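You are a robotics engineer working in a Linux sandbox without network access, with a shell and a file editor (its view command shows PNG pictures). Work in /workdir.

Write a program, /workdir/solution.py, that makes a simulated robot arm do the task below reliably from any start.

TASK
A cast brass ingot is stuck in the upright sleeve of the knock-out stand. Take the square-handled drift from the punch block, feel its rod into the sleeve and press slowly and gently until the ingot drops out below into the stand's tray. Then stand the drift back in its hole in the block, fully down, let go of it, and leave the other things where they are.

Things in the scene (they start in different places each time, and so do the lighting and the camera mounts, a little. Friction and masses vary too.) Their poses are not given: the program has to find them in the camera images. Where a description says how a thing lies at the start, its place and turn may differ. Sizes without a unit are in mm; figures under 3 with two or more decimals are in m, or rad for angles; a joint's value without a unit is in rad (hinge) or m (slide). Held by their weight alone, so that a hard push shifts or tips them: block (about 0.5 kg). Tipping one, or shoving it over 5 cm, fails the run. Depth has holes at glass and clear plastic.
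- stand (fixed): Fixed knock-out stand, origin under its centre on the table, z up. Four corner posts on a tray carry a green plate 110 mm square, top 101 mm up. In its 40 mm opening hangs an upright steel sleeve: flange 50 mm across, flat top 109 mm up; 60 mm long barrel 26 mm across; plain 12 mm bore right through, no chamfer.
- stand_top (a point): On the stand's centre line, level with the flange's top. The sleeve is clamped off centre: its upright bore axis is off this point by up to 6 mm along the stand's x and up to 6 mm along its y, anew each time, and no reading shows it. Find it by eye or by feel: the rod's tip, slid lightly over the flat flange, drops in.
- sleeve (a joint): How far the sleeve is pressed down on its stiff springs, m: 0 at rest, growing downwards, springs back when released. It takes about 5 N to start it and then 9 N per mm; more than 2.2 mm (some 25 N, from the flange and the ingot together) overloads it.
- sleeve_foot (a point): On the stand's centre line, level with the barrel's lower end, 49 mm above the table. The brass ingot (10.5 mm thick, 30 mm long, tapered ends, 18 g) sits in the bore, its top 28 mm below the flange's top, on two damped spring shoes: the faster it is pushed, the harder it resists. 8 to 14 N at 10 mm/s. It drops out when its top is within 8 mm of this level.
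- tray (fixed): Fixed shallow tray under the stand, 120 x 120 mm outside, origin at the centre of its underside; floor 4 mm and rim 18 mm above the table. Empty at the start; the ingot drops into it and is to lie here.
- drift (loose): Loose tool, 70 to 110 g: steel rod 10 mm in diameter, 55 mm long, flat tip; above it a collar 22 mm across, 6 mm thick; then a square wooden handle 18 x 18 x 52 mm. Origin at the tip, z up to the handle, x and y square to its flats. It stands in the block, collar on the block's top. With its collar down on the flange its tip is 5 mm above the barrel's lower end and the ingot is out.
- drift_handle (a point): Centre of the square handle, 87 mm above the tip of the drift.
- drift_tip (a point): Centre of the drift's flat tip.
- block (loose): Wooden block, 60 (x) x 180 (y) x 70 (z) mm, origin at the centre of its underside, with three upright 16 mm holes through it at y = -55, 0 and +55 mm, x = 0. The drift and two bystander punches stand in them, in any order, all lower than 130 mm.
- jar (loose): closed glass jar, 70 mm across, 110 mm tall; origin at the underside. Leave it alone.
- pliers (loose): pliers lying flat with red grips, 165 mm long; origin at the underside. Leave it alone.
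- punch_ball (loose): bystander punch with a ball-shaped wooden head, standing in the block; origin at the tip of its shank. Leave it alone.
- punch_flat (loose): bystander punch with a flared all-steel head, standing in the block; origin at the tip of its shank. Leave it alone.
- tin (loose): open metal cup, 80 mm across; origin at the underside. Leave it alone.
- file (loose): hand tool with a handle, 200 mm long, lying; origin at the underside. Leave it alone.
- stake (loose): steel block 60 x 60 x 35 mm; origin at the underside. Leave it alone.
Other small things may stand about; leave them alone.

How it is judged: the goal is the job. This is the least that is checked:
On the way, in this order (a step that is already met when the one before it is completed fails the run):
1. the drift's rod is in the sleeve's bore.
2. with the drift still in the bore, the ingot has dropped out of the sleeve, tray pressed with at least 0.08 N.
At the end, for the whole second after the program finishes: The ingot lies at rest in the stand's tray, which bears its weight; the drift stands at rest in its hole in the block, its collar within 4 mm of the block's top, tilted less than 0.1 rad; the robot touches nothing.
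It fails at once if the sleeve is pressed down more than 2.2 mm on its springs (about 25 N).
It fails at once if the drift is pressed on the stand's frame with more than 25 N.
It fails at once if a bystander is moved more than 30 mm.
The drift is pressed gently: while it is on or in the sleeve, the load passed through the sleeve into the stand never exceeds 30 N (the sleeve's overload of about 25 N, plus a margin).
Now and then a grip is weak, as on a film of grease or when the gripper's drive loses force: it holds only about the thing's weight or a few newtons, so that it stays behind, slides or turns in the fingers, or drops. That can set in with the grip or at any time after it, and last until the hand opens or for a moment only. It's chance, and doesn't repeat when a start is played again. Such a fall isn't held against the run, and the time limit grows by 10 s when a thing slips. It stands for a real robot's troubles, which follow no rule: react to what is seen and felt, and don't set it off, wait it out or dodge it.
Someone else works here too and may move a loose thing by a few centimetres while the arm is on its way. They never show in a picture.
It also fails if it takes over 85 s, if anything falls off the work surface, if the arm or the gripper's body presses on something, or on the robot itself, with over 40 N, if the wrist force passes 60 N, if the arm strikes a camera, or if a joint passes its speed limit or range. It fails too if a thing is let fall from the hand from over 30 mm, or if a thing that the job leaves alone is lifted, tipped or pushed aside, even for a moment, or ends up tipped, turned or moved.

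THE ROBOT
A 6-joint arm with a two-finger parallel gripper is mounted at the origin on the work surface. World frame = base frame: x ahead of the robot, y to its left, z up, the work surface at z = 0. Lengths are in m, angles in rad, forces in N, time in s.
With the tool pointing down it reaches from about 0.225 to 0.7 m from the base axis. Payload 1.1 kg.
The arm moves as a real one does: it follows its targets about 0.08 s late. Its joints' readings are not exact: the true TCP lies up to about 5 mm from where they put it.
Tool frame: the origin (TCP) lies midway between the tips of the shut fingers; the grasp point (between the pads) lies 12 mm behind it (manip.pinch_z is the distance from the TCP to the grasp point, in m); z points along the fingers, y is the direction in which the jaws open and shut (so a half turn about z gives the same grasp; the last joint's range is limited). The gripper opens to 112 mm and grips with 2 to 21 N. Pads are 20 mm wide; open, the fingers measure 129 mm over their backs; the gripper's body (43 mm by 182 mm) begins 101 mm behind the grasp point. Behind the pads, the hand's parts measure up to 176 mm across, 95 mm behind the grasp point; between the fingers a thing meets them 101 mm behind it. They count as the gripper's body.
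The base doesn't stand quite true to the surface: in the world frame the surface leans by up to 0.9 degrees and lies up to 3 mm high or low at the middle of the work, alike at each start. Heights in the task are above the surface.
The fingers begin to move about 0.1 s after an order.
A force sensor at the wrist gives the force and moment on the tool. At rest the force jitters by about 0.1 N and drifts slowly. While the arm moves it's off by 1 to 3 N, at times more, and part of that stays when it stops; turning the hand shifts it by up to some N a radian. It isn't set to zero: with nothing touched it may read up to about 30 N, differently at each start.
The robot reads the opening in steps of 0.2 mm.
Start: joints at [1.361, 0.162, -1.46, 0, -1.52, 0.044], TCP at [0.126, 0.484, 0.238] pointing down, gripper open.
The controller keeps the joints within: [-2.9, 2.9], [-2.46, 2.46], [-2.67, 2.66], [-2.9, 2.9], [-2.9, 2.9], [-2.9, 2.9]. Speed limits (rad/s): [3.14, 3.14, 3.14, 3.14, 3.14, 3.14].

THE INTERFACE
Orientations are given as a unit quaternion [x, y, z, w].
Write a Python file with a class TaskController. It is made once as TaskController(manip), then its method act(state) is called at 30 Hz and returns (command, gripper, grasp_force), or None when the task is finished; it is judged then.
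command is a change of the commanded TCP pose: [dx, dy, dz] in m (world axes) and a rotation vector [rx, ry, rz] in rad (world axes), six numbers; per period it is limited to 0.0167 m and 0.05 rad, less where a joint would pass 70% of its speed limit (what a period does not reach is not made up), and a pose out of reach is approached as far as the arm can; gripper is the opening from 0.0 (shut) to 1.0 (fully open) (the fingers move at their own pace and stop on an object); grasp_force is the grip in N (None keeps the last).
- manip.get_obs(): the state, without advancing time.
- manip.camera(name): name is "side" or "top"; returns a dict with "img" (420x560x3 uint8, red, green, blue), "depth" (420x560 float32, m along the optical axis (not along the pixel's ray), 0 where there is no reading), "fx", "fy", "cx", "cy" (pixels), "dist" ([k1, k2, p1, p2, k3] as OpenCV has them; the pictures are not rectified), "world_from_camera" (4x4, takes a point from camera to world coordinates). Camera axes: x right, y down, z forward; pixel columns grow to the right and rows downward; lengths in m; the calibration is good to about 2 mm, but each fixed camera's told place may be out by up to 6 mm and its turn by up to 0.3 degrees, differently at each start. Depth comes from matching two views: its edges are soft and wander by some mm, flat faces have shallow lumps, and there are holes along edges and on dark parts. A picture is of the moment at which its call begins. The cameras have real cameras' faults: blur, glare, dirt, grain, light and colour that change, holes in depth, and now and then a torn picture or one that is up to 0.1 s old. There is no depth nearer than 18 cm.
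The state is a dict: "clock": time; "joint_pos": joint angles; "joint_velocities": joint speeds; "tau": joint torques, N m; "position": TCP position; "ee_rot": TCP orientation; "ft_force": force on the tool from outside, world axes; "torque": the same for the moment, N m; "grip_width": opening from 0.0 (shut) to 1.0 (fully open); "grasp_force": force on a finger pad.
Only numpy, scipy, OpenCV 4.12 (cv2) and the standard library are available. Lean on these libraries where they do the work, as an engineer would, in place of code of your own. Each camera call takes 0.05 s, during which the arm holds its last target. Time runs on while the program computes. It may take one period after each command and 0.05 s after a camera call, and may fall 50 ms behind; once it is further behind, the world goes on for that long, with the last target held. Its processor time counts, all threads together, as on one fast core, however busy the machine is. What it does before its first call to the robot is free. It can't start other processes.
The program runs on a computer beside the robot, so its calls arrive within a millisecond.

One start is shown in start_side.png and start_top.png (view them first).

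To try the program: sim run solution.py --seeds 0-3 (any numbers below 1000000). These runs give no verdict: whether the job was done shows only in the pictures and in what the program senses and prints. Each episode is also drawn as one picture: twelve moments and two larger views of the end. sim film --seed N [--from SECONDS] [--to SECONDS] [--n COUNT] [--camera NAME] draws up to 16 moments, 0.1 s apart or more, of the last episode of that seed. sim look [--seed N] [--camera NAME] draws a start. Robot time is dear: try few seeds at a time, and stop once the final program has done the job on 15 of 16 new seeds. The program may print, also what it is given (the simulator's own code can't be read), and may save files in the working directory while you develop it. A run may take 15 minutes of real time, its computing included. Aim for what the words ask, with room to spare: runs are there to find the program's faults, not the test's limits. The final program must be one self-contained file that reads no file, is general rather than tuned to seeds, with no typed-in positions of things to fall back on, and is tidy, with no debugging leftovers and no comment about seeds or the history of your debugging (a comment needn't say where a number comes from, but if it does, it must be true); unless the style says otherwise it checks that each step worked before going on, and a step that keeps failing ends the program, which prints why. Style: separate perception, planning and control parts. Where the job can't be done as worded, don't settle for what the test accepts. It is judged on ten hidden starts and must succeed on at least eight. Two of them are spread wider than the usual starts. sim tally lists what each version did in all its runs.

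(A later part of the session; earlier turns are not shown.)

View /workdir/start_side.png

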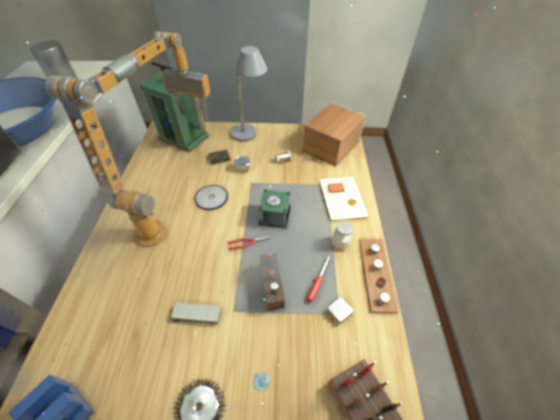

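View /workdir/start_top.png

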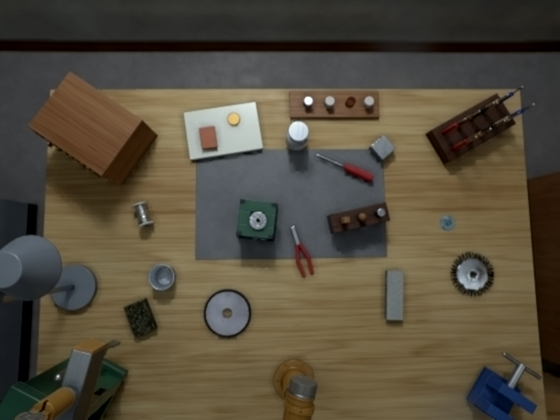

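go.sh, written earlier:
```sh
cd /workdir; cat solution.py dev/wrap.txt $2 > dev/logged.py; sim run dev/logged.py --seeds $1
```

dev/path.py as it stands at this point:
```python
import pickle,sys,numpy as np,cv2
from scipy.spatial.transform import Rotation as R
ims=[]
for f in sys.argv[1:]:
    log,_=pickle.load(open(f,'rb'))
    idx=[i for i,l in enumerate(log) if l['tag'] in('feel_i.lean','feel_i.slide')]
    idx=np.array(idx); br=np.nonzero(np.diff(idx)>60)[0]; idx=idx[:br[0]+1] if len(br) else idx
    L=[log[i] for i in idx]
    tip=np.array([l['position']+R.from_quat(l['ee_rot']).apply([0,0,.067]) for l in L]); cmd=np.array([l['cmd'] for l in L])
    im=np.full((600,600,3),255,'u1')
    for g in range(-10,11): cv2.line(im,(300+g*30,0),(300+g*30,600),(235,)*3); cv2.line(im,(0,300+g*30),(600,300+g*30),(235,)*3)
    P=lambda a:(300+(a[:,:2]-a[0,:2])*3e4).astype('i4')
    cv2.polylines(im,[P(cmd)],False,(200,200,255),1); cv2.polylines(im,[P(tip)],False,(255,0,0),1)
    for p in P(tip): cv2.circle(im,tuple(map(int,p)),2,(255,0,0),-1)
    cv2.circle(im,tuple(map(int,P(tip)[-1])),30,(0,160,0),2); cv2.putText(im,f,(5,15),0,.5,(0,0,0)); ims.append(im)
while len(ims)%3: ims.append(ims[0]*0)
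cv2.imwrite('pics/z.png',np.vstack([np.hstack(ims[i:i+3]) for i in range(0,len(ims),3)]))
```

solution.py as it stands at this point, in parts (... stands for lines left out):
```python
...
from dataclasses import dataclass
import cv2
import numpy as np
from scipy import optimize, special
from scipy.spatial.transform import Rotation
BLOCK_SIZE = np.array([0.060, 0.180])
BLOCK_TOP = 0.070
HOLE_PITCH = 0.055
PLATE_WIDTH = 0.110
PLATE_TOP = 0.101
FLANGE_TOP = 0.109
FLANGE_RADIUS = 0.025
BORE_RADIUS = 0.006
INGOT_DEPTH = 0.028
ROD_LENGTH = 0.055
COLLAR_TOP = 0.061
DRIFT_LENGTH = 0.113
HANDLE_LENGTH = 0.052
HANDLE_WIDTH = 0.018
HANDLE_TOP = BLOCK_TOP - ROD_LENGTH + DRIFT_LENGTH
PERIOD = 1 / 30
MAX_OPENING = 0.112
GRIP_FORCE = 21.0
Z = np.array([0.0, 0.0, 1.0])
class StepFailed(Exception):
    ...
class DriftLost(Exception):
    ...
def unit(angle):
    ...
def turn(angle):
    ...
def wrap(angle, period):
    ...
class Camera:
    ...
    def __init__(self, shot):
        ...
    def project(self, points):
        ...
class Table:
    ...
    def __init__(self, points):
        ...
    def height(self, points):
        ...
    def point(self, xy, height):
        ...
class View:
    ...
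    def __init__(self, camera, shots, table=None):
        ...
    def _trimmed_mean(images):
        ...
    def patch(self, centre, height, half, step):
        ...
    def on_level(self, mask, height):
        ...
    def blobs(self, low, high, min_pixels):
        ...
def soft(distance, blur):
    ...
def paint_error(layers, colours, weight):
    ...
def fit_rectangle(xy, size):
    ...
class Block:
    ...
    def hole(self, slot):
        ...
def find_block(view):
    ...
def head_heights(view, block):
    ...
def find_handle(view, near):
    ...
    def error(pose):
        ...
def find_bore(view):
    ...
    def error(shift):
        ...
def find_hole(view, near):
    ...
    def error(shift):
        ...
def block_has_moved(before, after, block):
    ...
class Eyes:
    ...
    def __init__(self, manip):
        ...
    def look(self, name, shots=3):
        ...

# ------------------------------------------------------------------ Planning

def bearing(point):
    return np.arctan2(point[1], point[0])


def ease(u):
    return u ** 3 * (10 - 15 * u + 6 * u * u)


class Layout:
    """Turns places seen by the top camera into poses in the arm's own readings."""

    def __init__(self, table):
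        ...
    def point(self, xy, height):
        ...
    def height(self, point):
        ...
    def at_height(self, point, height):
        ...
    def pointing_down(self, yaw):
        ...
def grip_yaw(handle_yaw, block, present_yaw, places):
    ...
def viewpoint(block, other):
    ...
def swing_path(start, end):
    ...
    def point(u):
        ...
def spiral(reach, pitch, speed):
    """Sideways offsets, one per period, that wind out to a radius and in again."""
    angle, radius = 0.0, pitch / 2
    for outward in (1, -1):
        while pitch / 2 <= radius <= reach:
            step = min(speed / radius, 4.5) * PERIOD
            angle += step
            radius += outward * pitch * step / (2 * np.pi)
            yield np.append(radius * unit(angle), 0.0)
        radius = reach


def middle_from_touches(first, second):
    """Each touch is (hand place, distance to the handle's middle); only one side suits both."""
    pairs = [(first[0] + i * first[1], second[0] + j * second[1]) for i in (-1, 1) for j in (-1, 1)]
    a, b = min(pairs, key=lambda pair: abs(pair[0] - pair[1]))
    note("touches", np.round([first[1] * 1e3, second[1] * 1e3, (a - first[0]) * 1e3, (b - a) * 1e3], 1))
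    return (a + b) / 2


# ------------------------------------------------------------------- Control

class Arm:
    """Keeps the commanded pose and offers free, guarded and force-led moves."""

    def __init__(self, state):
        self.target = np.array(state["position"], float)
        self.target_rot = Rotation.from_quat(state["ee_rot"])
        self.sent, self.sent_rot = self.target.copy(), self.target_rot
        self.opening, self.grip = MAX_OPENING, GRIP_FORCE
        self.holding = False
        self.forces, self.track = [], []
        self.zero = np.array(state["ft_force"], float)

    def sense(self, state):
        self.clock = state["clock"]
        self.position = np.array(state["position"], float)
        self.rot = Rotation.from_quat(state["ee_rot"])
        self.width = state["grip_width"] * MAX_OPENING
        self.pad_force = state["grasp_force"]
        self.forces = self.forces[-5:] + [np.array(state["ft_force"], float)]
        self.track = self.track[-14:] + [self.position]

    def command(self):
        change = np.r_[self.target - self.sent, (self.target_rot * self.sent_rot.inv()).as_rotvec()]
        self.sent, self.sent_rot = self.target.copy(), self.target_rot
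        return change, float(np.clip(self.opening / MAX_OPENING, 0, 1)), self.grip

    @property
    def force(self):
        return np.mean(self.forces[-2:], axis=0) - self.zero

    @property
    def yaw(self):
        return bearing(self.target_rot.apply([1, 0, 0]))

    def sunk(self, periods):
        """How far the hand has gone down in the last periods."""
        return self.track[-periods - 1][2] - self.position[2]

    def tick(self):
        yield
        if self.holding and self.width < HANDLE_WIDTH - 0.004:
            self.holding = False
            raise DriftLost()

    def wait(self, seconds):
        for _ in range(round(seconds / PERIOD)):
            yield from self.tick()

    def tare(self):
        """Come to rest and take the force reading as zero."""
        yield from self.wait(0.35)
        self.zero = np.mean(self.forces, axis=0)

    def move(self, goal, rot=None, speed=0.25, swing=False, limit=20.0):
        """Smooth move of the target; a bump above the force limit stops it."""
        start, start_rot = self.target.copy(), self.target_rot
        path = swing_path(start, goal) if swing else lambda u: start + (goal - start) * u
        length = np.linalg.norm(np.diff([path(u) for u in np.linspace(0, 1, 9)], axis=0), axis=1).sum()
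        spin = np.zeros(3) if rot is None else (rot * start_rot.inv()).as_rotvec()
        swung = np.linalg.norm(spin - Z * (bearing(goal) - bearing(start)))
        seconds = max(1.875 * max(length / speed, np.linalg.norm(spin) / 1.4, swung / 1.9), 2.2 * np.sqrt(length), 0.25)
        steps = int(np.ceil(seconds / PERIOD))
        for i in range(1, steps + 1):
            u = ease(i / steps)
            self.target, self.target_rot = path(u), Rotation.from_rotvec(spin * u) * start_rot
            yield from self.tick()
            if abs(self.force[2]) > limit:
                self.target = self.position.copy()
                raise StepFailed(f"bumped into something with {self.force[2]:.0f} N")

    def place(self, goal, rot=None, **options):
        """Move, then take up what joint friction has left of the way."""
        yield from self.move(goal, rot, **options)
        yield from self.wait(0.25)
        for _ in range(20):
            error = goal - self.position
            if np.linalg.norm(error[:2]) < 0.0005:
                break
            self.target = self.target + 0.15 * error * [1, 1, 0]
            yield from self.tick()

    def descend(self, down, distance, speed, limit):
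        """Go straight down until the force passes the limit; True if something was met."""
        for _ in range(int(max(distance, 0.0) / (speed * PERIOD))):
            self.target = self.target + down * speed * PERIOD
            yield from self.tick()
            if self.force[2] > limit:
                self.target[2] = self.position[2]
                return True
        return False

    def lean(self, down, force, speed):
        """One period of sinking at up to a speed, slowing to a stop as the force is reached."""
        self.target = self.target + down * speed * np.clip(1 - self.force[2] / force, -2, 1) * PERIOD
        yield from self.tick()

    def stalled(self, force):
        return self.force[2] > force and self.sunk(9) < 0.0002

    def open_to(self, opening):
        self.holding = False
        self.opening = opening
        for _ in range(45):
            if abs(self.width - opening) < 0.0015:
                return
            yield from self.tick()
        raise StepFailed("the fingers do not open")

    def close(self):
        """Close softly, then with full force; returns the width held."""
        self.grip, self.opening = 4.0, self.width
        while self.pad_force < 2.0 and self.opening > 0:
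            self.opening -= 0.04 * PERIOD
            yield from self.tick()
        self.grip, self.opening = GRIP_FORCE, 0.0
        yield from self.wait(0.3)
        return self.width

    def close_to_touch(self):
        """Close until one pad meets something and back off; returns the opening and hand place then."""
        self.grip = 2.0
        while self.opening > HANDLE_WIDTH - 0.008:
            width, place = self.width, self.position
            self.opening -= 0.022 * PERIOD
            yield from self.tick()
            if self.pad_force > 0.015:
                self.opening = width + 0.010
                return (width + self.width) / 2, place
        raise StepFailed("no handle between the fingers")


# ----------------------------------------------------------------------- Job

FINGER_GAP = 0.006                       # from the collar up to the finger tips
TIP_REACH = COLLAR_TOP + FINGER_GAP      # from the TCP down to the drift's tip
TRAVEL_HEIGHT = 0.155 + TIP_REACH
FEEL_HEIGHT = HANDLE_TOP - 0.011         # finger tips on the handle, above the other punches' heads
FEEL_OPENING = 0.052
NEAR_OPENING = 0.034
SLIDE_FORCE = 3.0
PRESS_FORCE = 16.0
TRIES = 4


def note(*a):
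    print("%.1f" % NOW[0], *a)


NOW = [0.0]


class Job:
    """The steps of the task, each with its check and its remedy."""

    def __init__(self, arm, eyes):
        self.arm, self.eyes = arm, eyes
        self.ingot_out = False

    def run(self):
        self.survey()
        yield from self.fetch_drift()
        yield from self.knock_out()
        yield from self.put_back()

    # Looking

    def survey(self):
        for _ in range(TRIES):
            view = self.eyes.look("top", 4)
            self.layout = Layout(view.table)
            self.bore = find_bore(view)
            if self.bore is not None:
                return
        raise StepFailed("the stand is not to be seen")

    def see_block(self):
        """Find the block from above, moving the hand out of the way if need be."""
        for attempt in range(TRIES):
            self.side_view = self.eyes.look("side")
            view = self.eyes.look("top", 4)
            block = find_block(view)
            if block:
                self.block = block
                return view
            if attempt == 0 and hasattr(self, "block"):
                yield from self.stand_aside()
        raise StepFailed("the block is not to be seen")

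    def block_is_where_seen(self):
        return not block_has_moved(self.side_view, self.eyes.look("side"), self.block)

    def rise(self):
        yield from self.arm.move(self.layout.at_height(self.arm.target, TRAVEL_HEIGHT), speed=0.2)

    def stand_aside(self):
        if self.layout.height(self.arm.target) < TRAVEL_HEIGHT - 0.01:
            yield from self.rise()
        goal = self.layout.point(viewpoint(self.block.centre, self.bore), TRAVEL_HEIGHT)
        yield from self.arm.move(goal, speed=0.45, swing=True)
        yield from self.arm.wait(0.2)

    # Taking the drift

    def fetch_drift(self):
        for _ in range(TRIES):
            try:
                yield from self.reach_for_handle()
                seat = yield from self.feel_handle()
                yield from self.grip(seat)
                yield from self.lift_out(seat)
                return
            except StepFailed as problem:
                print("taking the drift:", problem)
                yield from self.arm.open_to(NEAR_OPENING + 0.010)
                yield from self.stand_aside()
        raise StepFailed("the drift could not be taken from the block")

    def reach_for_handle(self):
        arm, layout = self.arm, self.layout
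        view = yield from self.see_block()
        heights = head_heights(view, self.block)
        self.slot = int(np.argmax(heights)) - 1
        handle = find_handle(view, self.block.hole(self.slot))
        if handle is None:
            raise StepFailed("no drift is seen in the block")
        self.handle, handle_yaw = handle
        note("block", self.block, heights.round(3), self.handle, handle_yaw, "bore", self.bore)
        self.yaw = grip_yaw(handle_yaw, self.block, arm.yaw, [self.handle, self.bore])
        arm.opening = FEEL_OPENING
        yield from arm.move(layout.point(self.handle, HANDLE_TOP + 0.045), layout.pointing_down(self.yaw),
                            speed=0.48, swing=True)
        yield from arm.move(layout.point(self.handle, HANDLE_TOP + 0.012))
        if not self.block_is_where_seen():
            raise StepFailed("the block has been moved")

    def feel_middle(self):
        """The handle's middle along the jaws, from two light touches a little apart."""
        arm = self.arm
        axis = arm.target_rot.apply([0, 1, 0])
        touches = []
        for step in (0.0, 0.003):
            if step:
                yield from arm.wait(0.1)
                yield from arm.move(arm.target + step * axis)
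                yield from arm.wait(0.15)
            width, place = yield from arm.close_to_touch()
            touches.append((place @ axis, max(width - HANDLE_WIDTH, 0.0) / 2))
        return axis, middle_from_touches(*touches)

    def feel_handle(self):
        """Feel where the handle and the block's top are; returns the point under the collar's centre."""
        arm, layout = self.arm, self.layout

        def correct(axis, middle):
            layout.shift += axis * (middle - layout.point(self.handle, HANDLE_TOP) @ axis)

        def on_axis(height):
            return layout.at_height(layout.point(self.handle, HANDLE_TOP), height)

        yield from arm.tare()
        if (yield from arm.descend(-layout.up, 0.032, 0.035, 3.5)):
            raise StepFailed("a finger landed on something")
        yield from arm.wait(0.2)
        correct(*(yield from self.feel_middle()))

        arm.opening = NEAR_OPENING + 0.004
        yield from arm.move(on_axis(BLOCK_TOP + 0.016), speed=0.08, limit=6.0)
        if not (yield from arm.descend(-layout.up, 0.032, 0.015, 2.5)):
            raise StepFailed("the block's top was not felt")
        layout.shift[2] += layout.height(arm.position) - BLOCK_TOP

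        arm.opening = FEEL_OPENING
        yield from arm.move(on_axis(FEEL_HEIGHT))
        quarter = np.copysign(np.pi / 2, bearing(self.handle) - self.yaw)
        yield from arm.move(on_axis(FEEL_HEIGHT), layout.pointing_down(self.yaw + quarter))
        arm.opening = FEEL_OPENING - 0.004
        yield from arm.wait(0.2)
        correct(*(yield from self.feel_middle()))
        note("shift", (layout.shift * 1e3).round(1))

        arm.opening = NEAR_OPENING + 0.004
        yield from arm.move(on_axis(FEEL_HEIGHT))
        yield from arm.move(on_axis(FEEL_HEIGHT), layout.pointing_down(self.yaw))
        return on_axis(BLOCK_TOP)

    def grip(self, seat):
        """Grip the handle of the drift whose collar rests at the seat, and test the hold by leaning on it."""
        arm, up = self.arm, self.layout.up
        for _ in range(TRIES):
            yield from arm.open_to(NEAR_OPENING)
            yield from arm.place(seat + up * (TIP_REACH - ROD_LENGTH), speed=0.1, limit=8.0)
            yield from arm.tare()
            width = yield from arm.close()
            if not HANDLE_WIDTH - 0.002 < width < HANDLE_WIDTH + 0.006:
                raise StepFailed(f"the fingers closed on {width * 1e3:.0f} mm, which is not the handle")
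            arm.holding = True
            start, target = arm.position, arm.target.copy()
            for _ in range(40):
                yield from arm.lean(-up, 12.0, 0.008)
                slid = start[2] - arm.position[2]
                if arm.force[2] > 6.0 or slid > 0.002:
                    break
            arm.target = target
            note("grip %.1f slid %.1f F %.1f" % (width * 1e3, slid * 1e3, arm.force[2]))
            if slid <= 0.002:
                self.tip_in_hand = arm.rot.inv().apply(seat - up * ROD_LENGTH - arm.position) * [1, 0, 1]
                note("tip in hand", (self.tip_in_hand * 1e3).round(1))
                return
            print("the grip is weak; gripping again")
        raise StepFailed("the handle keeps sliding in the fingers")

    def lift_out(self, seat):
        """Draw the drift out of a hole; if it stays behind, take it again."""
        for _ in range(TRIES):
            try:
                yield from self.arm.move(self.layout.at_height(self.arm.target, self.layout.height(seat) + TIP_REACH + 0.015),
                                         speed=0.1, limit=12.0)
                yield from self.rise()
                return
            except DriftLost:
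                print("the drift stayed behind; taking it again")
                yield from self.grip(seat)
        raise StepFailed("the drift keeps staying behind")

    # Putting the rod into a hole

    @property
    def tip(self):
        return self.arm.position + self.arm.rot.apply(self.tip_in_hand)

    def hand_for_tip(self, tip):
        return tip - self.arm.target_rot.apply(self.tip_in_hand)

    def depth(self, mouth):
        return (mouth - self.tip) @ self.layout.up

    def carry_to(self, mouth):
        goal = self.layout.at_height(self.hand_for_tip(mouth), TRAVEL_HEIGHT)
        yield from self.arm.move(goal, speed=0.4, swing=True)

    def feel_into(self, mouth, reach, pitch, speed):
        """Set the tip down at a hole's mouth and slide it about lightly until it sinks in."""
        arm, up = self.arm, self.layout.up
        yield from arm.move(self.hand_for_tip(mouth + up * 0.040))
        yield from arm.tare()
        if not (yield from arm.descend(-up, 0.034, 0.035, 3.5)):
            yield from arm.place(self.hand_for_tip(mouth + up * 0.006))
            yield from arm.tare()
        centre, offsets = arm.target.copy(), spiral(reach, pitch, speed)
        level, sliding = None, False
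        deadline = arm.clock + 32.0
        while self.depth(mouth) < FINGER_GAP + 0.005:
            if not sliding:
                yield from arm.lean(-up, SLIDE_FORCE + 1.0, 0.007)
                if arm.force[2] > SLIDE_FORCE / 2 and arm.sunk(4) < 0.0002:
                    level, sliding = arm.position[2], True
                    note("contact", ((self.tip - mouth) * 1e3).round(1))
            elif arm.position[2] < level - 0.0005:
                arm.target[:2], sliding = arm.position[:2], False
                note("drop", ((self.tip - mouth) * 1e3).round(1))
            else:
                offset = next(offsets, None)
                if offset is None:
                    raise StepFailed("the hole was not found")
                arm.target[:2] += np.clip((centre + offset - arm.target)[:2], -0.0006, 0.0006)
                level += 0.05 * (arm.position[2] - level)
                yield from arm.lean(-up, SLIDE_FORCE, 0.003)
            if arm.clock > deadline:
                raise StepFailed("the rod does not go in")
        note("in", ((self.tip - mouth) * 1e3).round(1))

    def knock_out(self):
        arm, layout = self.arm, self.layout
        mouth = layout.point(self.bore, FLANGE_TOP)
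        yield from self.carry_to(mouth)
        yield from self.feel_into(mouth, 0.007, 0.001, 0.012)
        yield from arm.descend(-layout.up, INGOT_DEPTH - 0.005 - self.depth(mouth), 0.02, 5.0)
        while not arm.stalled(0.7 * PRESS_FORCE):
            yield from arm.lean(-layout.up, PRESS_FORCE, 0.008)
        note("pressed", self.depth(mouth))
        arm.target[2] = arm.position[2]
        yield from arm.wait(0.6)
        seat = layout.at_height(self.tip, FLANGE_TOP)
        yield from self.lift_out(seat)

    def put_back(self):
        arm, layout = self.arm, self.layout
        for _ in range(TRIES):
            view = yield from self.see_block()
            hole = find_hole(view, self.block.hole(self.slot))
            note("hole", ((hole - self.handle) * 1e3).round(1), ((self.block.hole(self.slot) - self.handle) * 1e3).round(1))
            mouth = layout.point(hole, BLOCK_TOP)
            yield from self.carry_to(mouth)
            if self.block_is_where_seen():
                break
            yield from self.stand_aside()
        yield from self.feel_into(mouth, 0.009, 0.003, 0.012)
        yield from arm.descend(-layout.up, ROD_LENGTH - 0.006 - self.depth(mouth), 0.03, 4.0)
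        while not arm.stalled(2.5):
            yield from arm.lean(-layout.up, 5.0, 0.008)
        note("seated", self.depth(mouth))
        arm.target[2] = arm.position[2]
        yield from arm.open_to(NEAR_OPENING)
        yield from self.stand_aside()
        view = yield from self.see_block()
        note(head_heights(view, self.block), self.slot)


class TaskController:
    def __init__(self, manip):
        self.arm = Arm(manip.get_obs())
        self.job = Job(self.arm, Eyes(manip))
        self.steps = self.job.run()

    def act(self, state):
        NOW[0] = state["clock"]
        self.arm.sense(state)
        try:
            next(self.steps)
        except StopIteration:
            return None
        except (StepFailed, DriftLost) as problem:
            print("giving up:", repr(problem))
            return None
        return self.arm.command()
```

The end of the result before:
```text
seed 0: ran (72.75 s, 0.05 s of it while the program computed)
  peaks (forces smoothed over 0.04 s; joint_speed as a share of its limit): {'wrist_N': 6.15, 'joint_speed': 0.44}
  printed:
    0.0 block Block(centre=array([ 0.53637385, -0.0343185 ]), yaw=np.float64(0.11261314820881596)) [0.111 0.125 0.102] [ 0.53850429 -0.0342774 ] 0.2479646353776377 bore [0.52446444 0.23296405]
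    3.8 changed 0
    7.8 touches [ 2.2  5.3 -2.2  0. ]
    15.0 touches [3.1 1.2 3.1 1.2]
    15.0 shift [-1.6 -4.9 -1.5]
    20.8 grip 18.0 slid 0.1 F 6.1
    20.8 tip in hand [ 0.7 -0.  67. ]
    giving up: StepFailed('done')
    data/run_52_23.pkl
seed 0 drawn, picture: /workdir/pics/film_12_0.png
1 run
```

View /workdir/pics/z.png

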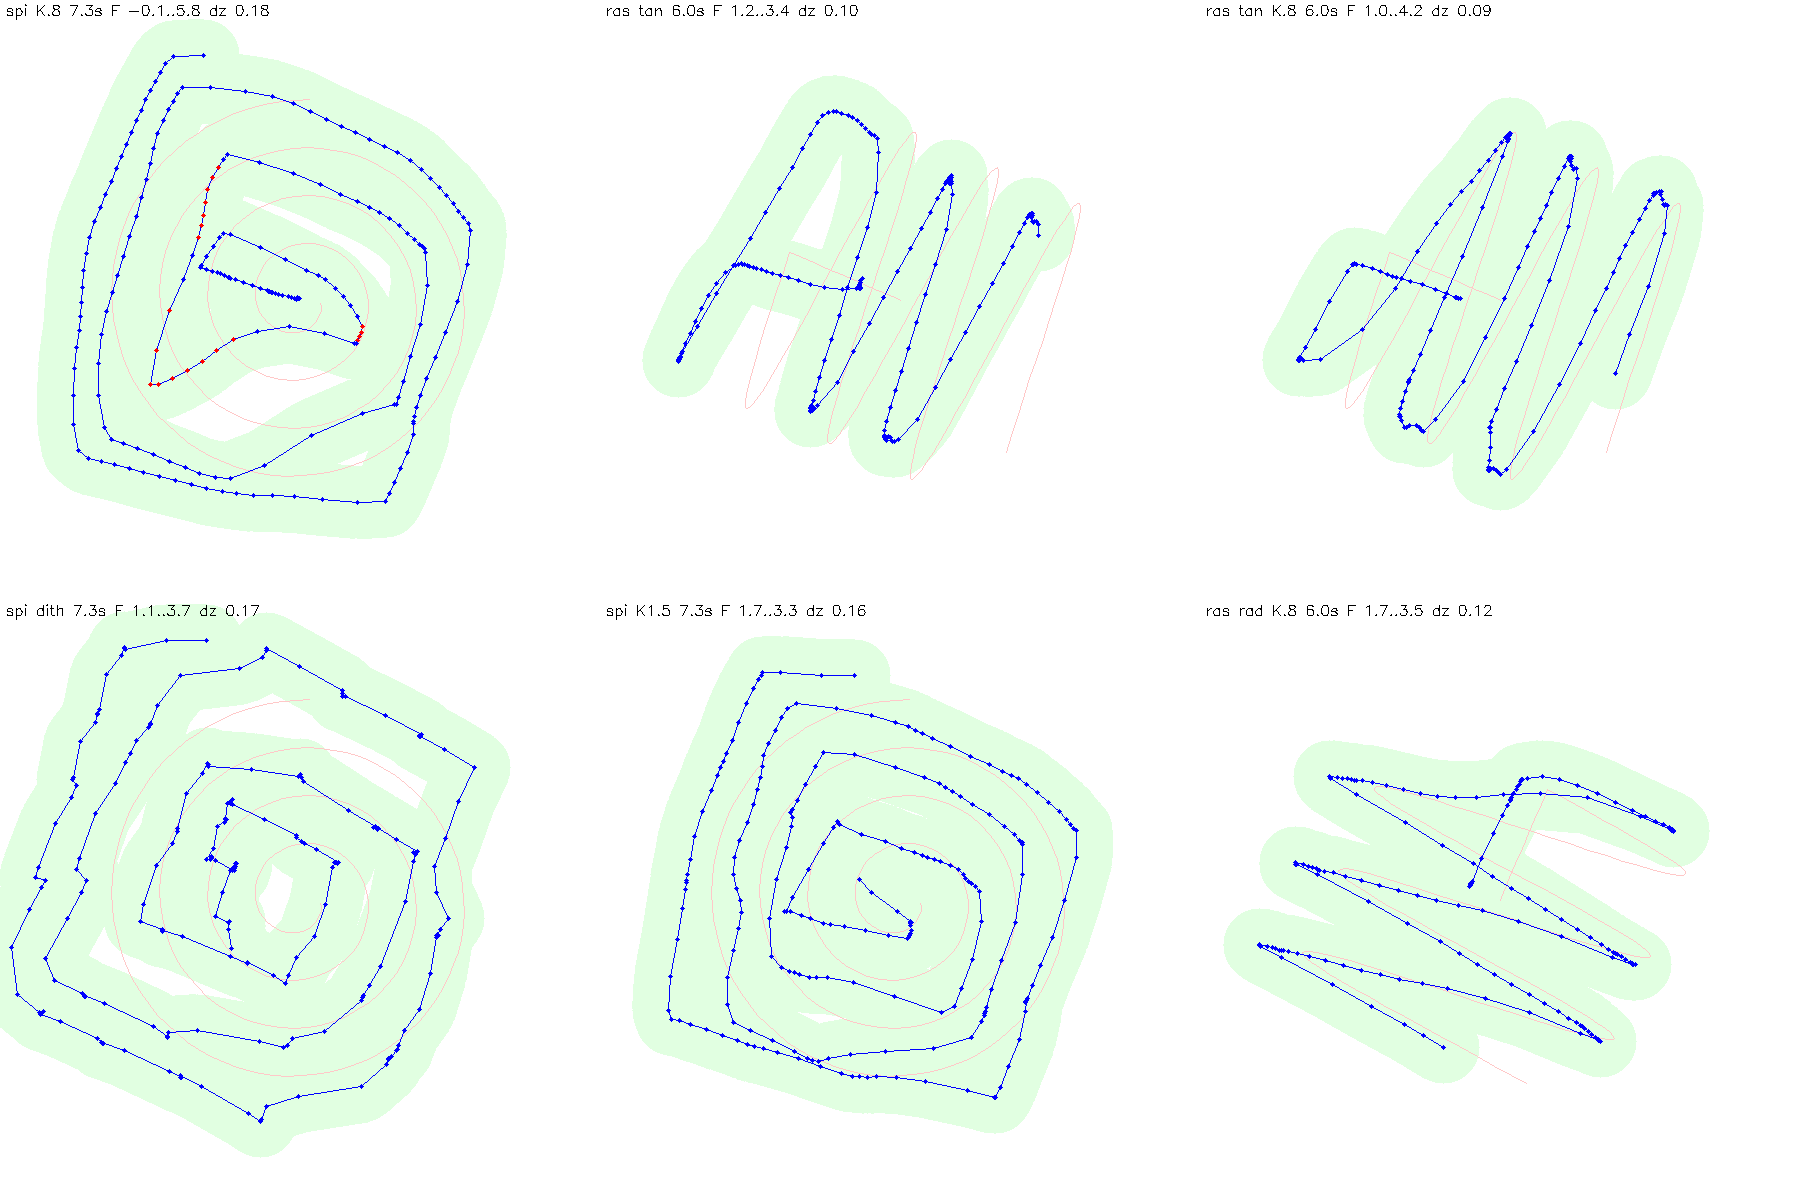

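```bash
cd /workdir; python3 - <<'E'
s=open('solution.py').read()
a=s.index("# ------------------------------------------------------------------- Control")
s=s[:a]
s=s.replace('''def ease(u):
    return u ** 3 * (10 - 15 * u + 6 * u * u)
''','''def timing(cruise, ramp):
    """Share of the way done in each period of a move that speeds up and slows down smoothly.

    The move would take `cruise` seconds at full speed and needs `ramp` seconds to reach it.
    """
    if cruise < ramp:
        cruise = ramp = max(np.sqrt(cruise * ramp), 0.12)
    t = np.arange(PERIOD / 2, cruise + ramp, PERIOD)
    speed = np.sin(np.pi / 2 * np.clip(np.minimum(t, cruise + ramp - t) / ramp, 0, 1)) ** 2
    return np.cumsum(speed) / speed.sum()
''')
s=s.replace("yield np.append(radius * unit(angle), 0.0)","yield radius * unit(angle)")
s=s.replace('''    return (a + b) / 2
''','''    if abs(a - b) > 0.004:
        raise StepFailed("two touches of the handle do not agree")
    return (a + b) / 2
''')
s+='''# ------------------------------------------------------------------- Control

class Arm:
    """Keeps the commanded pose and offers free, guarded and force-led moves."""

    def __init__(self, state):
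        self.target = np.array(state["position"], float)
        self.target_rot = Rotation.from_quat(state["ee_rot"])
        self.sent, self.sent_rot = self.target.copy(), self.target_rot
        self.opening, self.grip = MAX_OPENING, GRIP_FORCE
        self.holding = False
        self.forces, self.track = [], []
        self.zero = np.array(state["ft_force"], float)

    def sense(self, state):
        self.clock = state["clock"]
        self.position = np.array(state["position"], float)
        self.rot = Rotation.from_quat(state["ee_rot"])
        self.width = state["grip_width"] * MAX_OPENING
        self.pad_force = state["grasp_force"]
        self.forces = self.forces[-4:] + [np.array(state["ft_force"], float)]
        self.track = self.track[-9:] + [self.position]

    def command(self):
        change = np.r_[self.target - self.sent, (self.target_rot * self.sent_rot.inv()).as_rotvec()]
        self.sent, self.sent_rot = self.target.copy(), self.target_rot
        return change, float(np.clip(self.opening / MAX_OPENING, 0, 1)), self.grip

    @property
    def force(self):
        return np.mean(self.forces[-2:], axis=0) - self.zero

    @property
    def side_force(self):
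        return np.linalg.norm(self.force[:2])

    @property
    def yaw(self):
        return bearing(self.target_rot.apply([1, 0, 0]))

    @property
    def jaw_axis(self):
        return self.target_rot.apply([0, 1, 0])

    @property
    def grip_is_weak(self):
        return self.pad_force < 0.8 * GRIP_FORCE

    def stalled(self, force, periods=8):
        """Pressing with more than a force, and no longer going down."""
        return self.force[2] > force and self.track[-periods - 1][2] - self.position[2] < 0.0002

    def tick(self):
        yield
        if self.holding and self.width < HANDLE_WIDTH - 0.004:
            self.holding = False
            raise DriftLost()

    def wait(self, seconds):
        for _ in range(round(seconds / PERIOD)):
            yield from self.tick()

    def tare(self):
        """Come to rest and take the force reading as zero."""
        yield from self.wait(0.33)
        self.zero = np.mean(self.forces, axis=0)

    def move(self, goal, rot=None, speed=0.2, swing=False, limit=20.0):
        """Smooth move of the target; a bump above the force limit stops it."""
        start, start_rot = self.target.copy(), self.target_rot
        path = swing_path(start, goal) if swing else lambda u: start + (goal - start) * u
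        length = np.linalg.norm(np.diff([path(u) for u in np.linspace(0, 1, 9)], axis=0), axis=1).sum()
        spin = np.zeros(3) if rot is None else (rot * start_rot.inv()).as_rotvec()
        wrist_turn = np.linalg.norm(spin - Z * (bearing(goal) - bearing(start)))
        cruise = max(length / speed, np.linalg.norm(spin) / 1.4, wrist_turn / 1.8)
        for u in timing(cruise, max(0.3, speed / 0.7)):
            self.target, self.target_rot = path(u), Rotation.from_rotvec(spin * u) * start_rot
            yield from self.tick()
            if abs(self.force[2]) > limit:
                self.target = self.position.copy()
                raise StepFailed(f"bumped into something with {self.force[2]:.0f} N")

    def creep(self, velocity, give=False):
        """One period at a velocity; with `give` the hand also yields to sideways forces."""
        self.target = self.target + velocity * PERIOD
        if give and self.side_force > 0.7:
            self.target[:2] += self.force[:2] * (1 - 0.7 / self.side_force) * 0.0012 * PERIOD
        yield from self.tick()

    def descend(self, down, distance, speed, limit, give=False):
        """Go straight down until the force passes the limit; True if something was met."""
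        for _ in range(int(distance / (speed * PERIOD))):
            yield from self.creep(down * speed, give)
            if self.force[2] > limit:
                self.unload()
                return True
        return False

    def lean(self, down, force, speed, give=False):
        """One period of sinking at up to a speed, slowing to a stop as the force is reached."""
        yield from self.creep(down * speed * np.clip(1 - self.force[2] / force, -2, 1), give)

    def unload(self):
        self.target[2] = self.position[2]

    def open_to(self, opening):
        self.holding = False
        self.opening, self.grip = opening, GRIP_FORCE
        for _ in range(45):
            if abs(self.width - opening) < 0.0015:
                return
            yield from self.tick()
        raise StepFailed("the fingers do not open")

    def close_on_handle(self):
        """Close softly, then with full force, and check the width held."""
        self.grip, self.opening = 4.0, self.width
        while self.pad_force < 2.0 and self.opening > 0:
            self.opening -= 0.05 * PERIOD
            yield from self.tick()
        self.grip, self.opening = GRIP_FORCE, 0.0
        yield from self.wait(0.2)
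        if not HANDLE_WIDTH - 0.002 < self.width < HANDLE_WIDTH + 0.008:
            raise StepFailed(f"the fingers closed on {self.width * 1e3:.0f} mm, which is not the handle")
        self.holding = True

    def close_to_touch(self):
        """Close until one pad meets something and back off; returns the opening and hand place then."""
        self.grip = 2.0
        while self.opening > HANDLE_WIDTH - 0.008:
            width, place = self.width, self.position
            self.opening -= 0.024 * PERIOD
            yield from self.tick()
            if self.pad_force > 0.015:
                self.opening = width + 0.010
                return (width + self.width) / 2, place
        raise StepFailed("no handle between the fingers")


class SidewaysServo:
    """Makes a sliding point follow a path in spite of joint friction, by overdriving its error."""

    GAIN = 1.6

    def __init__(self, arm, point):
        self.arm = arm
        self.offset = arm.target[:2] - point[:2]
        self.goals = [point[:2]] * 4
        self.error = np.zeros(2)

    def steer(self, goal, point):
        goal = self.goals[-1] + np.clip(goal - self.goals[-1], -0.0005, 0.0005)
        self.goals = self.goals[1:] + [goal]
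        self.error += 0.5 * (self.goals[0] - point[:2] - self.error)
        self.arm.target[:2] = goal + self.offset + np.clip(self.GAIN * self.error, -0.006, 0.006)


# ----------------------------------------------------------------------- Job

FINGER_GAP = 0.006                       # from the collar up to the finger tips
TIP_REACH = COLLAR_TOP + FINGER_GAP      # from the TCP down to the drift's tip
TRAVEL_HEIGHT = 0.155 + TIP_REACH
FEEL_HEIGHT = HANDLE_TOP - 0.011         # finger tips on the handle, above the other punches' heads
FEEL_OPENING = 0.054
NEAR_OPENING = 0.036
ENTERED = FINGER_GAP + 0.006             # deeper than a slip in the fingers can account for
SLIDE_FORCE = 3.0
PRESS_FORCE = 19.0
TRIES = 4


def note(*a):
    print("%.1f" % NOW[0], *a)


NOW = [0.0]


class Job:
    """The steps of the task, each with its check and its remedy."""

    def __init__(self, arm, eyes):
        self.arm, self.eyes = arm, eyes
        self.block = None
        self.ingot_out = False

    def run(self):
        self.survey()
        yield from self.fetch_drift()
        yield from self.knock_out()
        yield from self.put_back()
        yield from self.stand_aside()
        view = yield from self.see_block()
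        note(head_heights(view, self.block), self.slot)

    # Looking

    def survey(self):
        for _ in range(TRIES):
            view = self.eyes.look("top", 4)
            self.layout = Layout(view.table)
            self.bore = find_bore(view)
            if self.bore is not None:
                return
        raise StepFailed("the stand is not to be seen")

    def see_block(self):
        """Find the block from above, moving the hand out of the way if need be."""
        for attempt in range(TRIES):
            self.side_view = self.eyes.look("side")
            view = self.eyes.look("top", 4)
            block = find_block(view)
            if block:
                self.block = block
                return view
            if attempt == 0 and self.block:
                yield from self.stand_aside()
        raise StepFailed("the block is not to be seen")

    def check_block(self):
        if block_has_moved(self.side_view, self.eyes.look("side"), self.block):
            raise StepFailed("the block has been moved")

    def rise(self):
        if self.layout.height(self.arm.target) < TRAVEL_HEIGHT - 0.01:
            yield from self.arm.move(self.layout.at_height(self.arm.target, TRAVEL_HEIGHT))

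    def stand_aside(self):
        yield from self.rise()
        goal = self.layout.point(viewpoint(self.block.centre, self.bore), TRAVEL_HEIGHT)
        yield from self.arm.move(goal, speed=0.4, swing=True)

    # Taking the drift

    def fetch_drift(self):
        for _ in range(TRIES):
            shift = self.layout.shift.copy()
            try:
                yield from self.reach_for_handle()
                seat = yield from self.feel_handle()
                yield from self.grip(seat)
                break
            except StepFailed as problem:
                print("taking the drift:", problem)
                self.layout.shift = shift
                yield from self.arm.open_to(max(NEAR_OPENING, self.arm.width))
                yield from self.stand_aside()
        else:
            raise StepFailed("the drift could not be taken from the block")
        yield from self.lift_out(seat)

    def reach_for_handle(self):
        arm, layout = self.arm, self.layout
        view = yield from self.see_block()
        heights = head_heights(view, self.block)
        self.slot = int(np.argmax(heights)) - 1
        handle = find_handle(view, self.block.hole(self.slot))
        if handle is None:
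            raise StepFailed("no drift is seen in the block")
        self.handle, handle_yaw = handle
        note("block", self.block.centre.round(3), round(self.block.yaw, 2), heights.round(3), round(handle_yaw, 2), "bore", self.bore.round(3))
        self.yaw = grip_yaw(handle_yaw, self.block, arm.yaw, [self.handle, self.bore])
        arm.opening = FEEL_OPENING
        yield from arm.move(layout.point(self.handle, HANDLE_TOP + 0.045), layout.pointing_down(self.yaw),
                            speed=0.42, swing=True)
        yield from arm.move(layout.point(self.handle, HANDLE_TOP + 0.012))
        self.check_block()

    def feel_middle(self):
        """The handle's middle along the jaws, from two light touches a little apart."""
        arm, axis, touches = self.arm, self.arm.jaw_axis, []
        for step in (0.0, 0.003):
            if step:
                yield from arm.wait(0.1)
                yield from arm.move(arm.target + step * axis)
                yield from arm.wait(0.1)
            width, place = yield from arm.close_to_touch()
            touches.append((place @ axis, max(width - HANDLE_WIDTH, 0.0) / 2))
        return axis, middle_from_touches(*touches)

    def feel_handle(self):
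        """Feel where the handle and the block's top are, which ties the camera to the arm.

        Returns the seat: the point of the block's top on the drift's axis.
        """
        arm, layout = self.arm, self.layout

        def correct(axis, middle):
            layout.shift += axis * (middle - layout.point(self.handle, HANDLE_TOP) @ axis)

        def on_axis(height):
            return layout.at_height(layout.point(self.handle, HANDLE_TOP), height)

        yield from arm.tare()
        if (yield from arm.descend(-layout.up, 0.034, 0.04, 3.5)):
            raise StepFailed("a finger landed on something")
        correct(*(yield from self.feel_middle()))

        arm.opening = NEAR_OPENING + 0.004
        yield from arm.move(on_axis(BLOCK_TOP + 0.014), speed=0.06, limit=6.0)
        if not (yield from arm.descend(-layout.up, 0.032, 0.016, 2.5)):
            raise StepFailed("the block's top was not felt")
        layout.shift[2] += layout.height(arm.position) - BLOCK_TOP

        yield from arm.move(on_axis(FEEL_HEIGHT))
        arm.opening = FEEL_OPENING
        quarter = np.copysign(np.pi / 2, bearing(self.handle) - self.yaw)
        yield from arm.move(on_axis(FEEL_HEIGHT), layout.pointing_down(self.yaw + quarter))
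        correct(*(yield from self.feel_middle()))
        note("shift", (layout.shift * 1e3).round(1))

        arm.opening = NEAR_OPENING + 0.004
        yield from arm.move(on_axis(FEEL_HEIGHT))
        yield from arm.move(on_axis(FEEL_HEIGHT - 0.015), layout.pointing_down(self.yaw))
        self.check_block()
        return on_axis(BLOCK_TOP)

    def grip(self, seat):
        """Grip the handle of the drift whose collar rests at the seat, and test the hold by leaning on it."""
        arm, up = self.arm, self.layout.up
        for _ in range(TRIES):
            yield from arm.open_to(NEAR_OPENING)
            yield from arm.move(seat + up * (TIP_REACH - ROD_LENGTH), speed=0.08, limit=8.0)
            yield from arm.tare()
            yield from arm.close_on_handle()
            start, target = arm.position, arm.target.copy()
            for _ in range(40):
                yield from arm.lean(-up, 12.0, 0.008)
                slid = start[2] - arm.position[2] > 0.002
                if arm.force[2] > 5.0 or slid:
                    break
            arm.target = target
            if not slid and not arm.grip_is_weak:
                self.tip_in_hand = arm.rot.inv().apply(seat - up * ROD_LENGTH - arm.position) * [1, 0, 1]
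                note("grip %.1f" % (arm.width * 1e3), (self.tip_in_hand * 1e3).round(1))
                return
            print("the grip is weak; gripping again")
        raise StepFailed("the handle keeps sliding in the fingers")

    def lift_out(self, seat):
        """Draw the drift out of a hole; if the grip gives way while the rod is still in it, grip again."""
        arm, up = self.arm, self.layout.up
        for _ in range(TRIES):
            try:
                while self.depth(seat) > 0.012 and not arm.grip_is_weak:
                    yield from arm.creep(up * np.clip(2.0 * (0.065 - self.depth(seat)), 0.02, 0.05), give=True)
                    if arm.force[2] < -15.0:
                        raise StepFailed("the drift is stuck in its hole")
                if not arm.grip_is_weak:
                    yield from self.rise()
                    return
                print("the grip has gone weak; setting the drift down to grip again")
                yield from arm.wait(0.2)
                yield from self.push_home(seat)
            except DriftLost:
                if self.depth(seat) < -0.040:
                    raise
                print("the drift stayed behind; taking it again")
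            yield from self.grip(seat)
        raise StepFailed("the drift keeps staying behind")

    # Putting the rod into a hole

    @property
    def tip(self):
        return self.arm.position + self.arm.rot.apply(self.tip_in_hand)

    def hand_for_tip(self, tip):
        return tip - self.arm.target_rot.apply(self.tip_in_hand)

    def depth(self, mouth):
        return (mouth - self.tip) @ self.layout.up

    def carry_to(self, mouth):
        """Bring the tip to 40 mm above a hole's mouth."""
        arm, layout = self.arm, self.layout
        yield from arm.move(self.hand_for_tip(layout.at_height(mouth, TRAVEL_HEIGHT - TIP_REACH)), speed=0.35, swing=True)
        if self.layout.height(mouth) < PLATE_TOP:
            yield from arm.move(self.hand_for_tip(mouth + layout.up * 0.040))

    def feel_into(self, mouth, reach, pitch):
        """Get the rod into a hole from above it; returns the mouth at the level at which it was felt."""
        arm, up = self.arm, self.layout.up
        yield from arm.tare()
        yield from arm.descend(-up, -0.005 - self.depth(mouth), 0.035, 3.5)
        for _ in range(TRIES):
            while arm.force[2] < 1.3 and self.depth(mouth) < 0.004:
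                yield from arm.creep(-up * 0.007)
            note("touch", ((self.tip - mouth) * 1e3).round(1))
            if abs(self.depth(mouth)) < 0.004:
                mouth = mouth - up * self.depth(mouth)
                arm.target[2] = arm.position[2] - 0.0004
            if (yield from self.search(mouth, spiral(reach, pitch, 0.012))):
                note("in", ((self.tip - mouth) * 1e3).round(1))
                return mouth
            print("the drift has slipped in the fingers; standing it on its tip to grip again")
            if not (yield from self.regrip_beside(mouth)):
                return mouth
        raise StepFailed("the drift keeps slipping in the fingers")

    def search(self, mouth, offsets):
        """Slide the tip lightly along the offsets until it sinks in (True) or the grip fails (False)."""
        arm, up = self.arm, self.layout.up
        while True:
            while not arm.stalled(SLIDE_FORCE / 2, periods=4):
                if self.depth(mouth) > ENTERED:
                    return True
                yield from arm.lean(-up, SLIDE_FORCE + 0.5, 0.003 if self.depth(mouth) < 0.0004 else 0.010, give=True)
            level, servo = self.depth(mouth), SidewaysServo(arm, self.tip)
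            if abs(level) > 0.0035:
                return False
            for offset in offsets:
                servo.steer(mouth[:2] + offset, self.tip)
                yield from arm.lean(-up, SLIDE_FORCE, 0.0025)
                if self.depth(mouth) > level + 0.0004:
                    break
                if arm.grip_is_weak:
                    return False
                level += 0.05 * (self.depth(mouth) - level)
            else:
                raise StepFailed("the hole was not found")
            note("drop", ((self.tip - mouth) * 1e3).round(1))
            arm.target[:2] = arm.position[:2]

    def regrip_beside(self, mouth):
        """Slide the tip onto the flat beside the hole, where the drift stands by itself, and grip anew.

        Returns False if the rod cannot be slid because it is in the hole after all.
        """
        arm, up = self.arm, self.layout.up
        axis = arm.jaw_axis * np.copysign(1.0, (self.tip - mouth) @ arm.jaw_axis)
        while (self.tip - mouth) @ axis < 0.013:
            arm.target = arm.target + axis * 0.018 * PERIOD
            yield from arm.lean(-up, SLIDE_FORCE, 0.003)
            if arm.side_force > 6.0:
                arm.target[:2] = arm.position[:2]
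                return False
        arm.unload()
        yield from arm.wait(0.2)
        yield from arm.open_to(HANDLE_WIDTH + 0.009)
        yield from arm.move(arm.target + up * self.depth(mouth), speed=0.08)
        yield from arm.close_on_handle()
        yield from arm.move(arm.target + up * 0.005)
        yield from arm.move(self.hand_for_tip(mouth + up * 0.004))
        yield from arm.tare()
        return True

    def push_home(self, mouth):
        """Lower the rod in its hole until the collar sits on the mouth."""
        arm, up = self.arm, self.layout.up
        yield from arm.descend(-up, ROD_LENGTH - 0.004 - self.depth(mouth), 0.03, 4.0, give=True)
        while not arm.stalled(4.0 if self.depth(mouth) > ROD_LENGTH - 0.003 else 7.0, periods=5):
            yield from arm.lean(-up, 9.0, 0.010, give=True)
            if self.depth(mouth) > ROD_LENGTH + ENTERED:
                raise StepFailed("the collar meets nothing")
        arm.unload()
        note("seated", self.depth(mouth))

    # The two deliveries

    def knock_out(self):
        arm, layout = self.arm, self.layout
        mouth = layout.point(self.bore, FLANGE_TOP)
        yield from self.carry_to(mouth)
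        mouth = yield from self.feel_into(mouth, 0.0075, 0.0011)
        yield from self.press(mouth)
        self.ingot_out = True
        yield from arm.wait(0.5)
        seat = self.tip + layout.up * self.depth(mouth)
        if arm.grip_is_weak or self.depth(mouth) > ROD_LENGTH + 0.003:
            print("the drift has slipped in the fingers; gripping again")
            yield from self.grip(seat)
        yield from self.lift_out(seat)

    def press(self, mouth):
        """Press the ingot through; with the collar down on the flange it is out."""
        arm, up = self.arm, self.layout.up
        yield from arm.descend(-up, INGOT_DEPTH - 0.005 - self.depth(mouth), 0.02, 4.0, give=True)
        while not arm.stalled(6.0 if self.depth(mouth) > ROD_LENGTH - 0.002 else PRESS_FORCE - 2.5):
            yield from arm.lean(-up, PRESS_FORCE, 0.008, give=True)
            if self.depth(mouth) > ROD_LENGTH + ENTERED:
                raise StepFailed("the collar does not meet the flange")
        arm.unload()
        note("pressed", self.depth(mouth))
        if self.depth(mouth) < ROD_LENGTH - 0.004:
            raise StepFailed("the ingot does not give way to a gentle push")

    def put_back(self):
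        arm, layout = self.arm, self.layout
        for _ in range(TRIES):
            view = yield from self.see_block()
            hole = find_hole(view, self.block.hole(self.slot))
            note("hole", ((hole - self.handle) * 1e3).round(1), ((self.block.hole(self.slot) - self.handle) * 1e3).round(1))
            mouth = layout.point(hole, BLOCK_TOP)
            try:
                yield from self.carry_to(mouth)
                self.check_block()
                mouth = yield from self.feel_into(mouth, 0.009, 0.003)
                yield from self.push_home(mouth)
            except StepFailed as problem:
                print("putting the drift back:", problem)
                yield from self.stand_aside()
            else:
                yield from arm.open_to(NEAR_OPENING)
                return
        raise StepFailed("the drift could not be put back")


class TaskController:
    def __init__(self, manip):
        self.arm = Arm(manip.get_obs())
        self.job = Job(self.arm, Eyes(manip))
        self.steps = self.job.run()

    def act(self, state):
        NOW[0] = state["clock"]
        self.arm.sense(state)
        try:
            next(self.steps)
        except StopIteration:
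            return None
        except (StepFailed, DriftLost) as problem:
            print("giving up:", repr(problem))
            return None
        return self.arm.command()
'''
open('solution.py','w').write(s)
w=open('dev/wrap.txt').read()
w=w.replace("        g=s.steps;","        wk=bool(s.arm.holding and s.arm.grip_is_weak)\n        if wk!=getattr(s,'wk',False): print('%.1f PAD'%st['clock'],round(st['grasp_force'],1))\n        s.wk=wk\n        g=s.steps;")
open('dev/wrap.txt','w').write(w)
E
sed -i "s/in('feel_i.lean','feel_i.slide')/in('search.lean','lean.creep')/" dev/path.py; sed -i "s/not in('tick','wait')/not in('tick','wait','creep')/" dev/wrap.txt
sh dev/go.sh 2-7
```

```text
seed 2: ran (45.85 s, 0.08 s of it while the program computed)
  peaks (forces smoothed over 0.04 s; joint_speed as a share of its limit): {'wrist_N': 7.25, 'joint_speed': 0.45}
  printed:
    0.0 block [ 0.59  -0.184] -0.26 [0.104 0.125 0.112] -0.27 bore [0.56  0.114]
    3.8 changed 0
    7.2 touches [ 3.8  6.8 -3.8  0.1]
    13.5 touches [ 4.6  0.8  4.6 -0.8]
    13.5 shift [-5.3 -4.   0.4]
    15.1 changed 0
    17.6 grip 18.0 [ 1.4 -0.  66.8]
    23.4 touch [-0.3 -1.3  0.1]
    23.8 drop [ 1.  1. -1.]
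    25.1 in [  0.6   0.3 -12.1]
    30.8 pressed 0.05506694195478704
    33.1 hole [ 0.7 -0.6] [-1.1  1.5]
    35.3 changed 0
    38.4 touch [-0.4 -1.1 -4.2]
    39.2 in [ -0.3  -1.  -12.2]
    41.2 seated 0.05496437166959752
    44.1 [0.1041589  0.12600096 0.1123862 ] 0
    data/run_56_11.pkl
seed 3: ran (48.72 s, 0.12 s of it while the program computed)
  peaks (forces smoothed over 0.04 s; joint_speed as a share of its limit): {'wrist_N': 8.88, 'joint_speed': 0.46}
  printed:
    0.0 block [0.471 0.2  ] -0.21 [0.11  0.105 0.125] 0.07 bore [ 0.473 -0.117]
    2.8 changed 0
    6.6 touches [ 3.   1.6  3.  -1.5]
    12.3 touches [ 4.6  8.4 -4.6  0.1]
    12.3 shift [ 1.4  3.9 -0.6]
    13.9 changed 0
    16.3 grip 18.0 [ 1.1  0.  66.8]
    22.5 touch [-0.3 -1.2 -1.1]
    26.6 drop [-1.4 -3.5 -0.5]
    28.0 in [ -1.4  -4.4 -12.3]
    33.5 pressed 0.055087049230420154
    35.9 hole [0.6 0.2] [-0.4 -1.5]
    38.4 changed 0
    41.4 touch [-0.3 -1.  -4.2]
    42.2 in [ -0.2  -1.  -12.2]
    44.2 seated 0.05498412955007192
    47.1 [0.10877892 0.10381633 0.12358242] 1
    data/run_47_-12.pkl
seed 4: ran (51.27 s)
  peaks (forces smoothed over 0.04 s; joint_speed as a share of its limit): {'wrist_N': 8.84, 'joint_speed': 0.45}
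  printed:
    0.0 block [ 0.501 -0.257] -0.2 [0.125 0.11  0.103] -0.21 bore [0.539 0.094]
    4.0 changed 0
    7.7 touches [ 8.2  3.5  8.2 -1.6]
    13.7 touches [ 2.6  0.8  2.6 -0.3]
    13.7 shift [ 6.2 -4.7  4.3]
    15.4 changed 0
    17.8 grip 18.0 [ 1.5 -0.  66.8]
    23.9 touch [-0.3 -1.3  0.1]
    29.0 drop [-0.8  5.9 -1.3]
    30.3 in [ -1.1   5.2 -12.2]
    35.8 pressed 0.055091955964956384
    38.1 hole [ 0.8 -0.6] [0.2 3.2]
    40.8 changed 0
    43.8 touch [-0.4 -1.1 -4.2]
    44.6 in [ -0.3  -1.  -12.2]
    46.6 seated 0.0549881588207333
    49.6 [0.12372138 0.11083368 0.10279197] -1
    data/run_54_9.pkl
seed 5: ran (47.52 s, 0.05 s of it while the program computed)
  peaks (forces smoothed over 0.04 s; joint_speed as a share of its limit): {'wrist_N': 9.43, 'joint_speed': 0.45}
  printed:
    0.0 block [0.517 0.271] -0.29 [0.115 0.104 0.125] -0.16 bore [ 0.442 -0.104]
    2.6 changed 0
    6.5 touches [ 3.   1.6  3.  -1.6]
    12.3 touches [ 1.8  4.8 -1.8  0.3]
    12.3 shift [2.  0.3 3.3]
    13.9 changed 0
    16.4 grip 18.0 [ 0.7 -0.  66.7]
    22.6 touch [-0.3 -1.3  0.2]
    25.1 drop [ 0.1 -2.7 -0.5]
    26.5 in [  0.1  -3.6 -12.1]
    31.9 pressed 0.05505985892145665
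    34.2 hole [-0.2 -0.1] [ 0.4 -1.3]
    36.9 changed 0
    40.0 touch [-0.3 -1.1 -4.2]
    40.8 in [ -0.3  -0.9 -12.1]
    42.8 seated 0.05497966844344336
    45.8 [0.11420221 0.1041139  0.12602109] 1
    data/run_44_-10.pkl
seed 6: ran (44.9 s)
  peaks (forces smoothed over 0.04 s; joint_speed as a share of its limit): {'wrist_N': 7.42, 'joint_speed': 0.45}
  printed:
    0.0 block [ 0.514 -0.093] -0.09 [0.103 0.127 0.112] 0.09 bore [0.464 0.225]
    3.4 changed 0
    7.4 touches [ 4.6  0.5  4.6 -1.1]
    13.1 touches [ 0.2  3.1 -0.2 -0.1]
    13.1 shift [ 3.6 -0.2  4.4]
    14.8 changed 0
    17.1 grip 18.0 [ 1.2 -0.  66.8]
    22.8 touch [-0.2 -1.   1.6]
    23.4 drop [ 0.9  1.4 -0.6]
    24.7 in [  1.    1.5 -12.1]
    30.1 pressed 0.055049825631709015
    32.5 hole [1.2 2.2] [-0.   0.6]
    34.8 changed 0
    37.7 touch [-0.3 -1.  -4.2]
    38.5 in [ -0.2  -1.  -12.1]
    40.5 seated 0.054980515318881616
    43.2 [0.1029078  0.12779401 0.1118024 ] 0
    data/run_46_22.pkl
seed 7: ran (47.4 s)
  peaks (forces smoothed over 0.04 s; joint_speed as a share of its limit): {'wrist_N': 8.85, 'joint_speed': 0.45}
  printed:
    0.0 block [0.572 0.264] 0.22 [0.113 0.124 0.104] -0.15 bore [ 0.54  -0.076]
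    2.8 changed 0
    6.7 touches [ 5.   0.8  5.  -1.2]
    12.5 touches [ 4.2  6.4 -4.2  0.6]
    12.5 shift [4.6 2.3 1.5]
    14.2 changed 0
    16.6 grip 18.0 [ 0.7 -0.  66.7]
    22.6 touch [-0.2 -1.3 -0.1]
    25.1 drop [-0.2 -2.7 -0.8]
    26.6 in [ -0.2  -3.6 -12.2]
    31.9 pressed 0.05502199779628869
    34.2 hole [-3.  -0.9] [-3.  -0.9]
    36.6 changed 0
    39.1 touch [-0.3 -1.2  0.1]
    39.5 drop [ 2.1  0.2 -0.7]
    40.9 in [  2.3  -0.1 -12.1]
    42.8 seated 0.05507641308383332
    45.8 [0.11049449 0.12457717 0.10303681] 0
    data/run_54_-8.pkl
seed 2 drawn, picture: /workdir/pics/film_18_2.png
seed 3 drawn, picture: /workdir/pics/film_18_3.png
seed 4 drawn, picture: /workdir/pics/film_18_4.png
seed 5 drawn, picture: /workdir/pics/film_18_5.png
seed 6 drawn, picture: /workdir/pics/film_18_6.png
seed 7 drawn, picture: /workdir/pics/film_18_7.png
6 run
```

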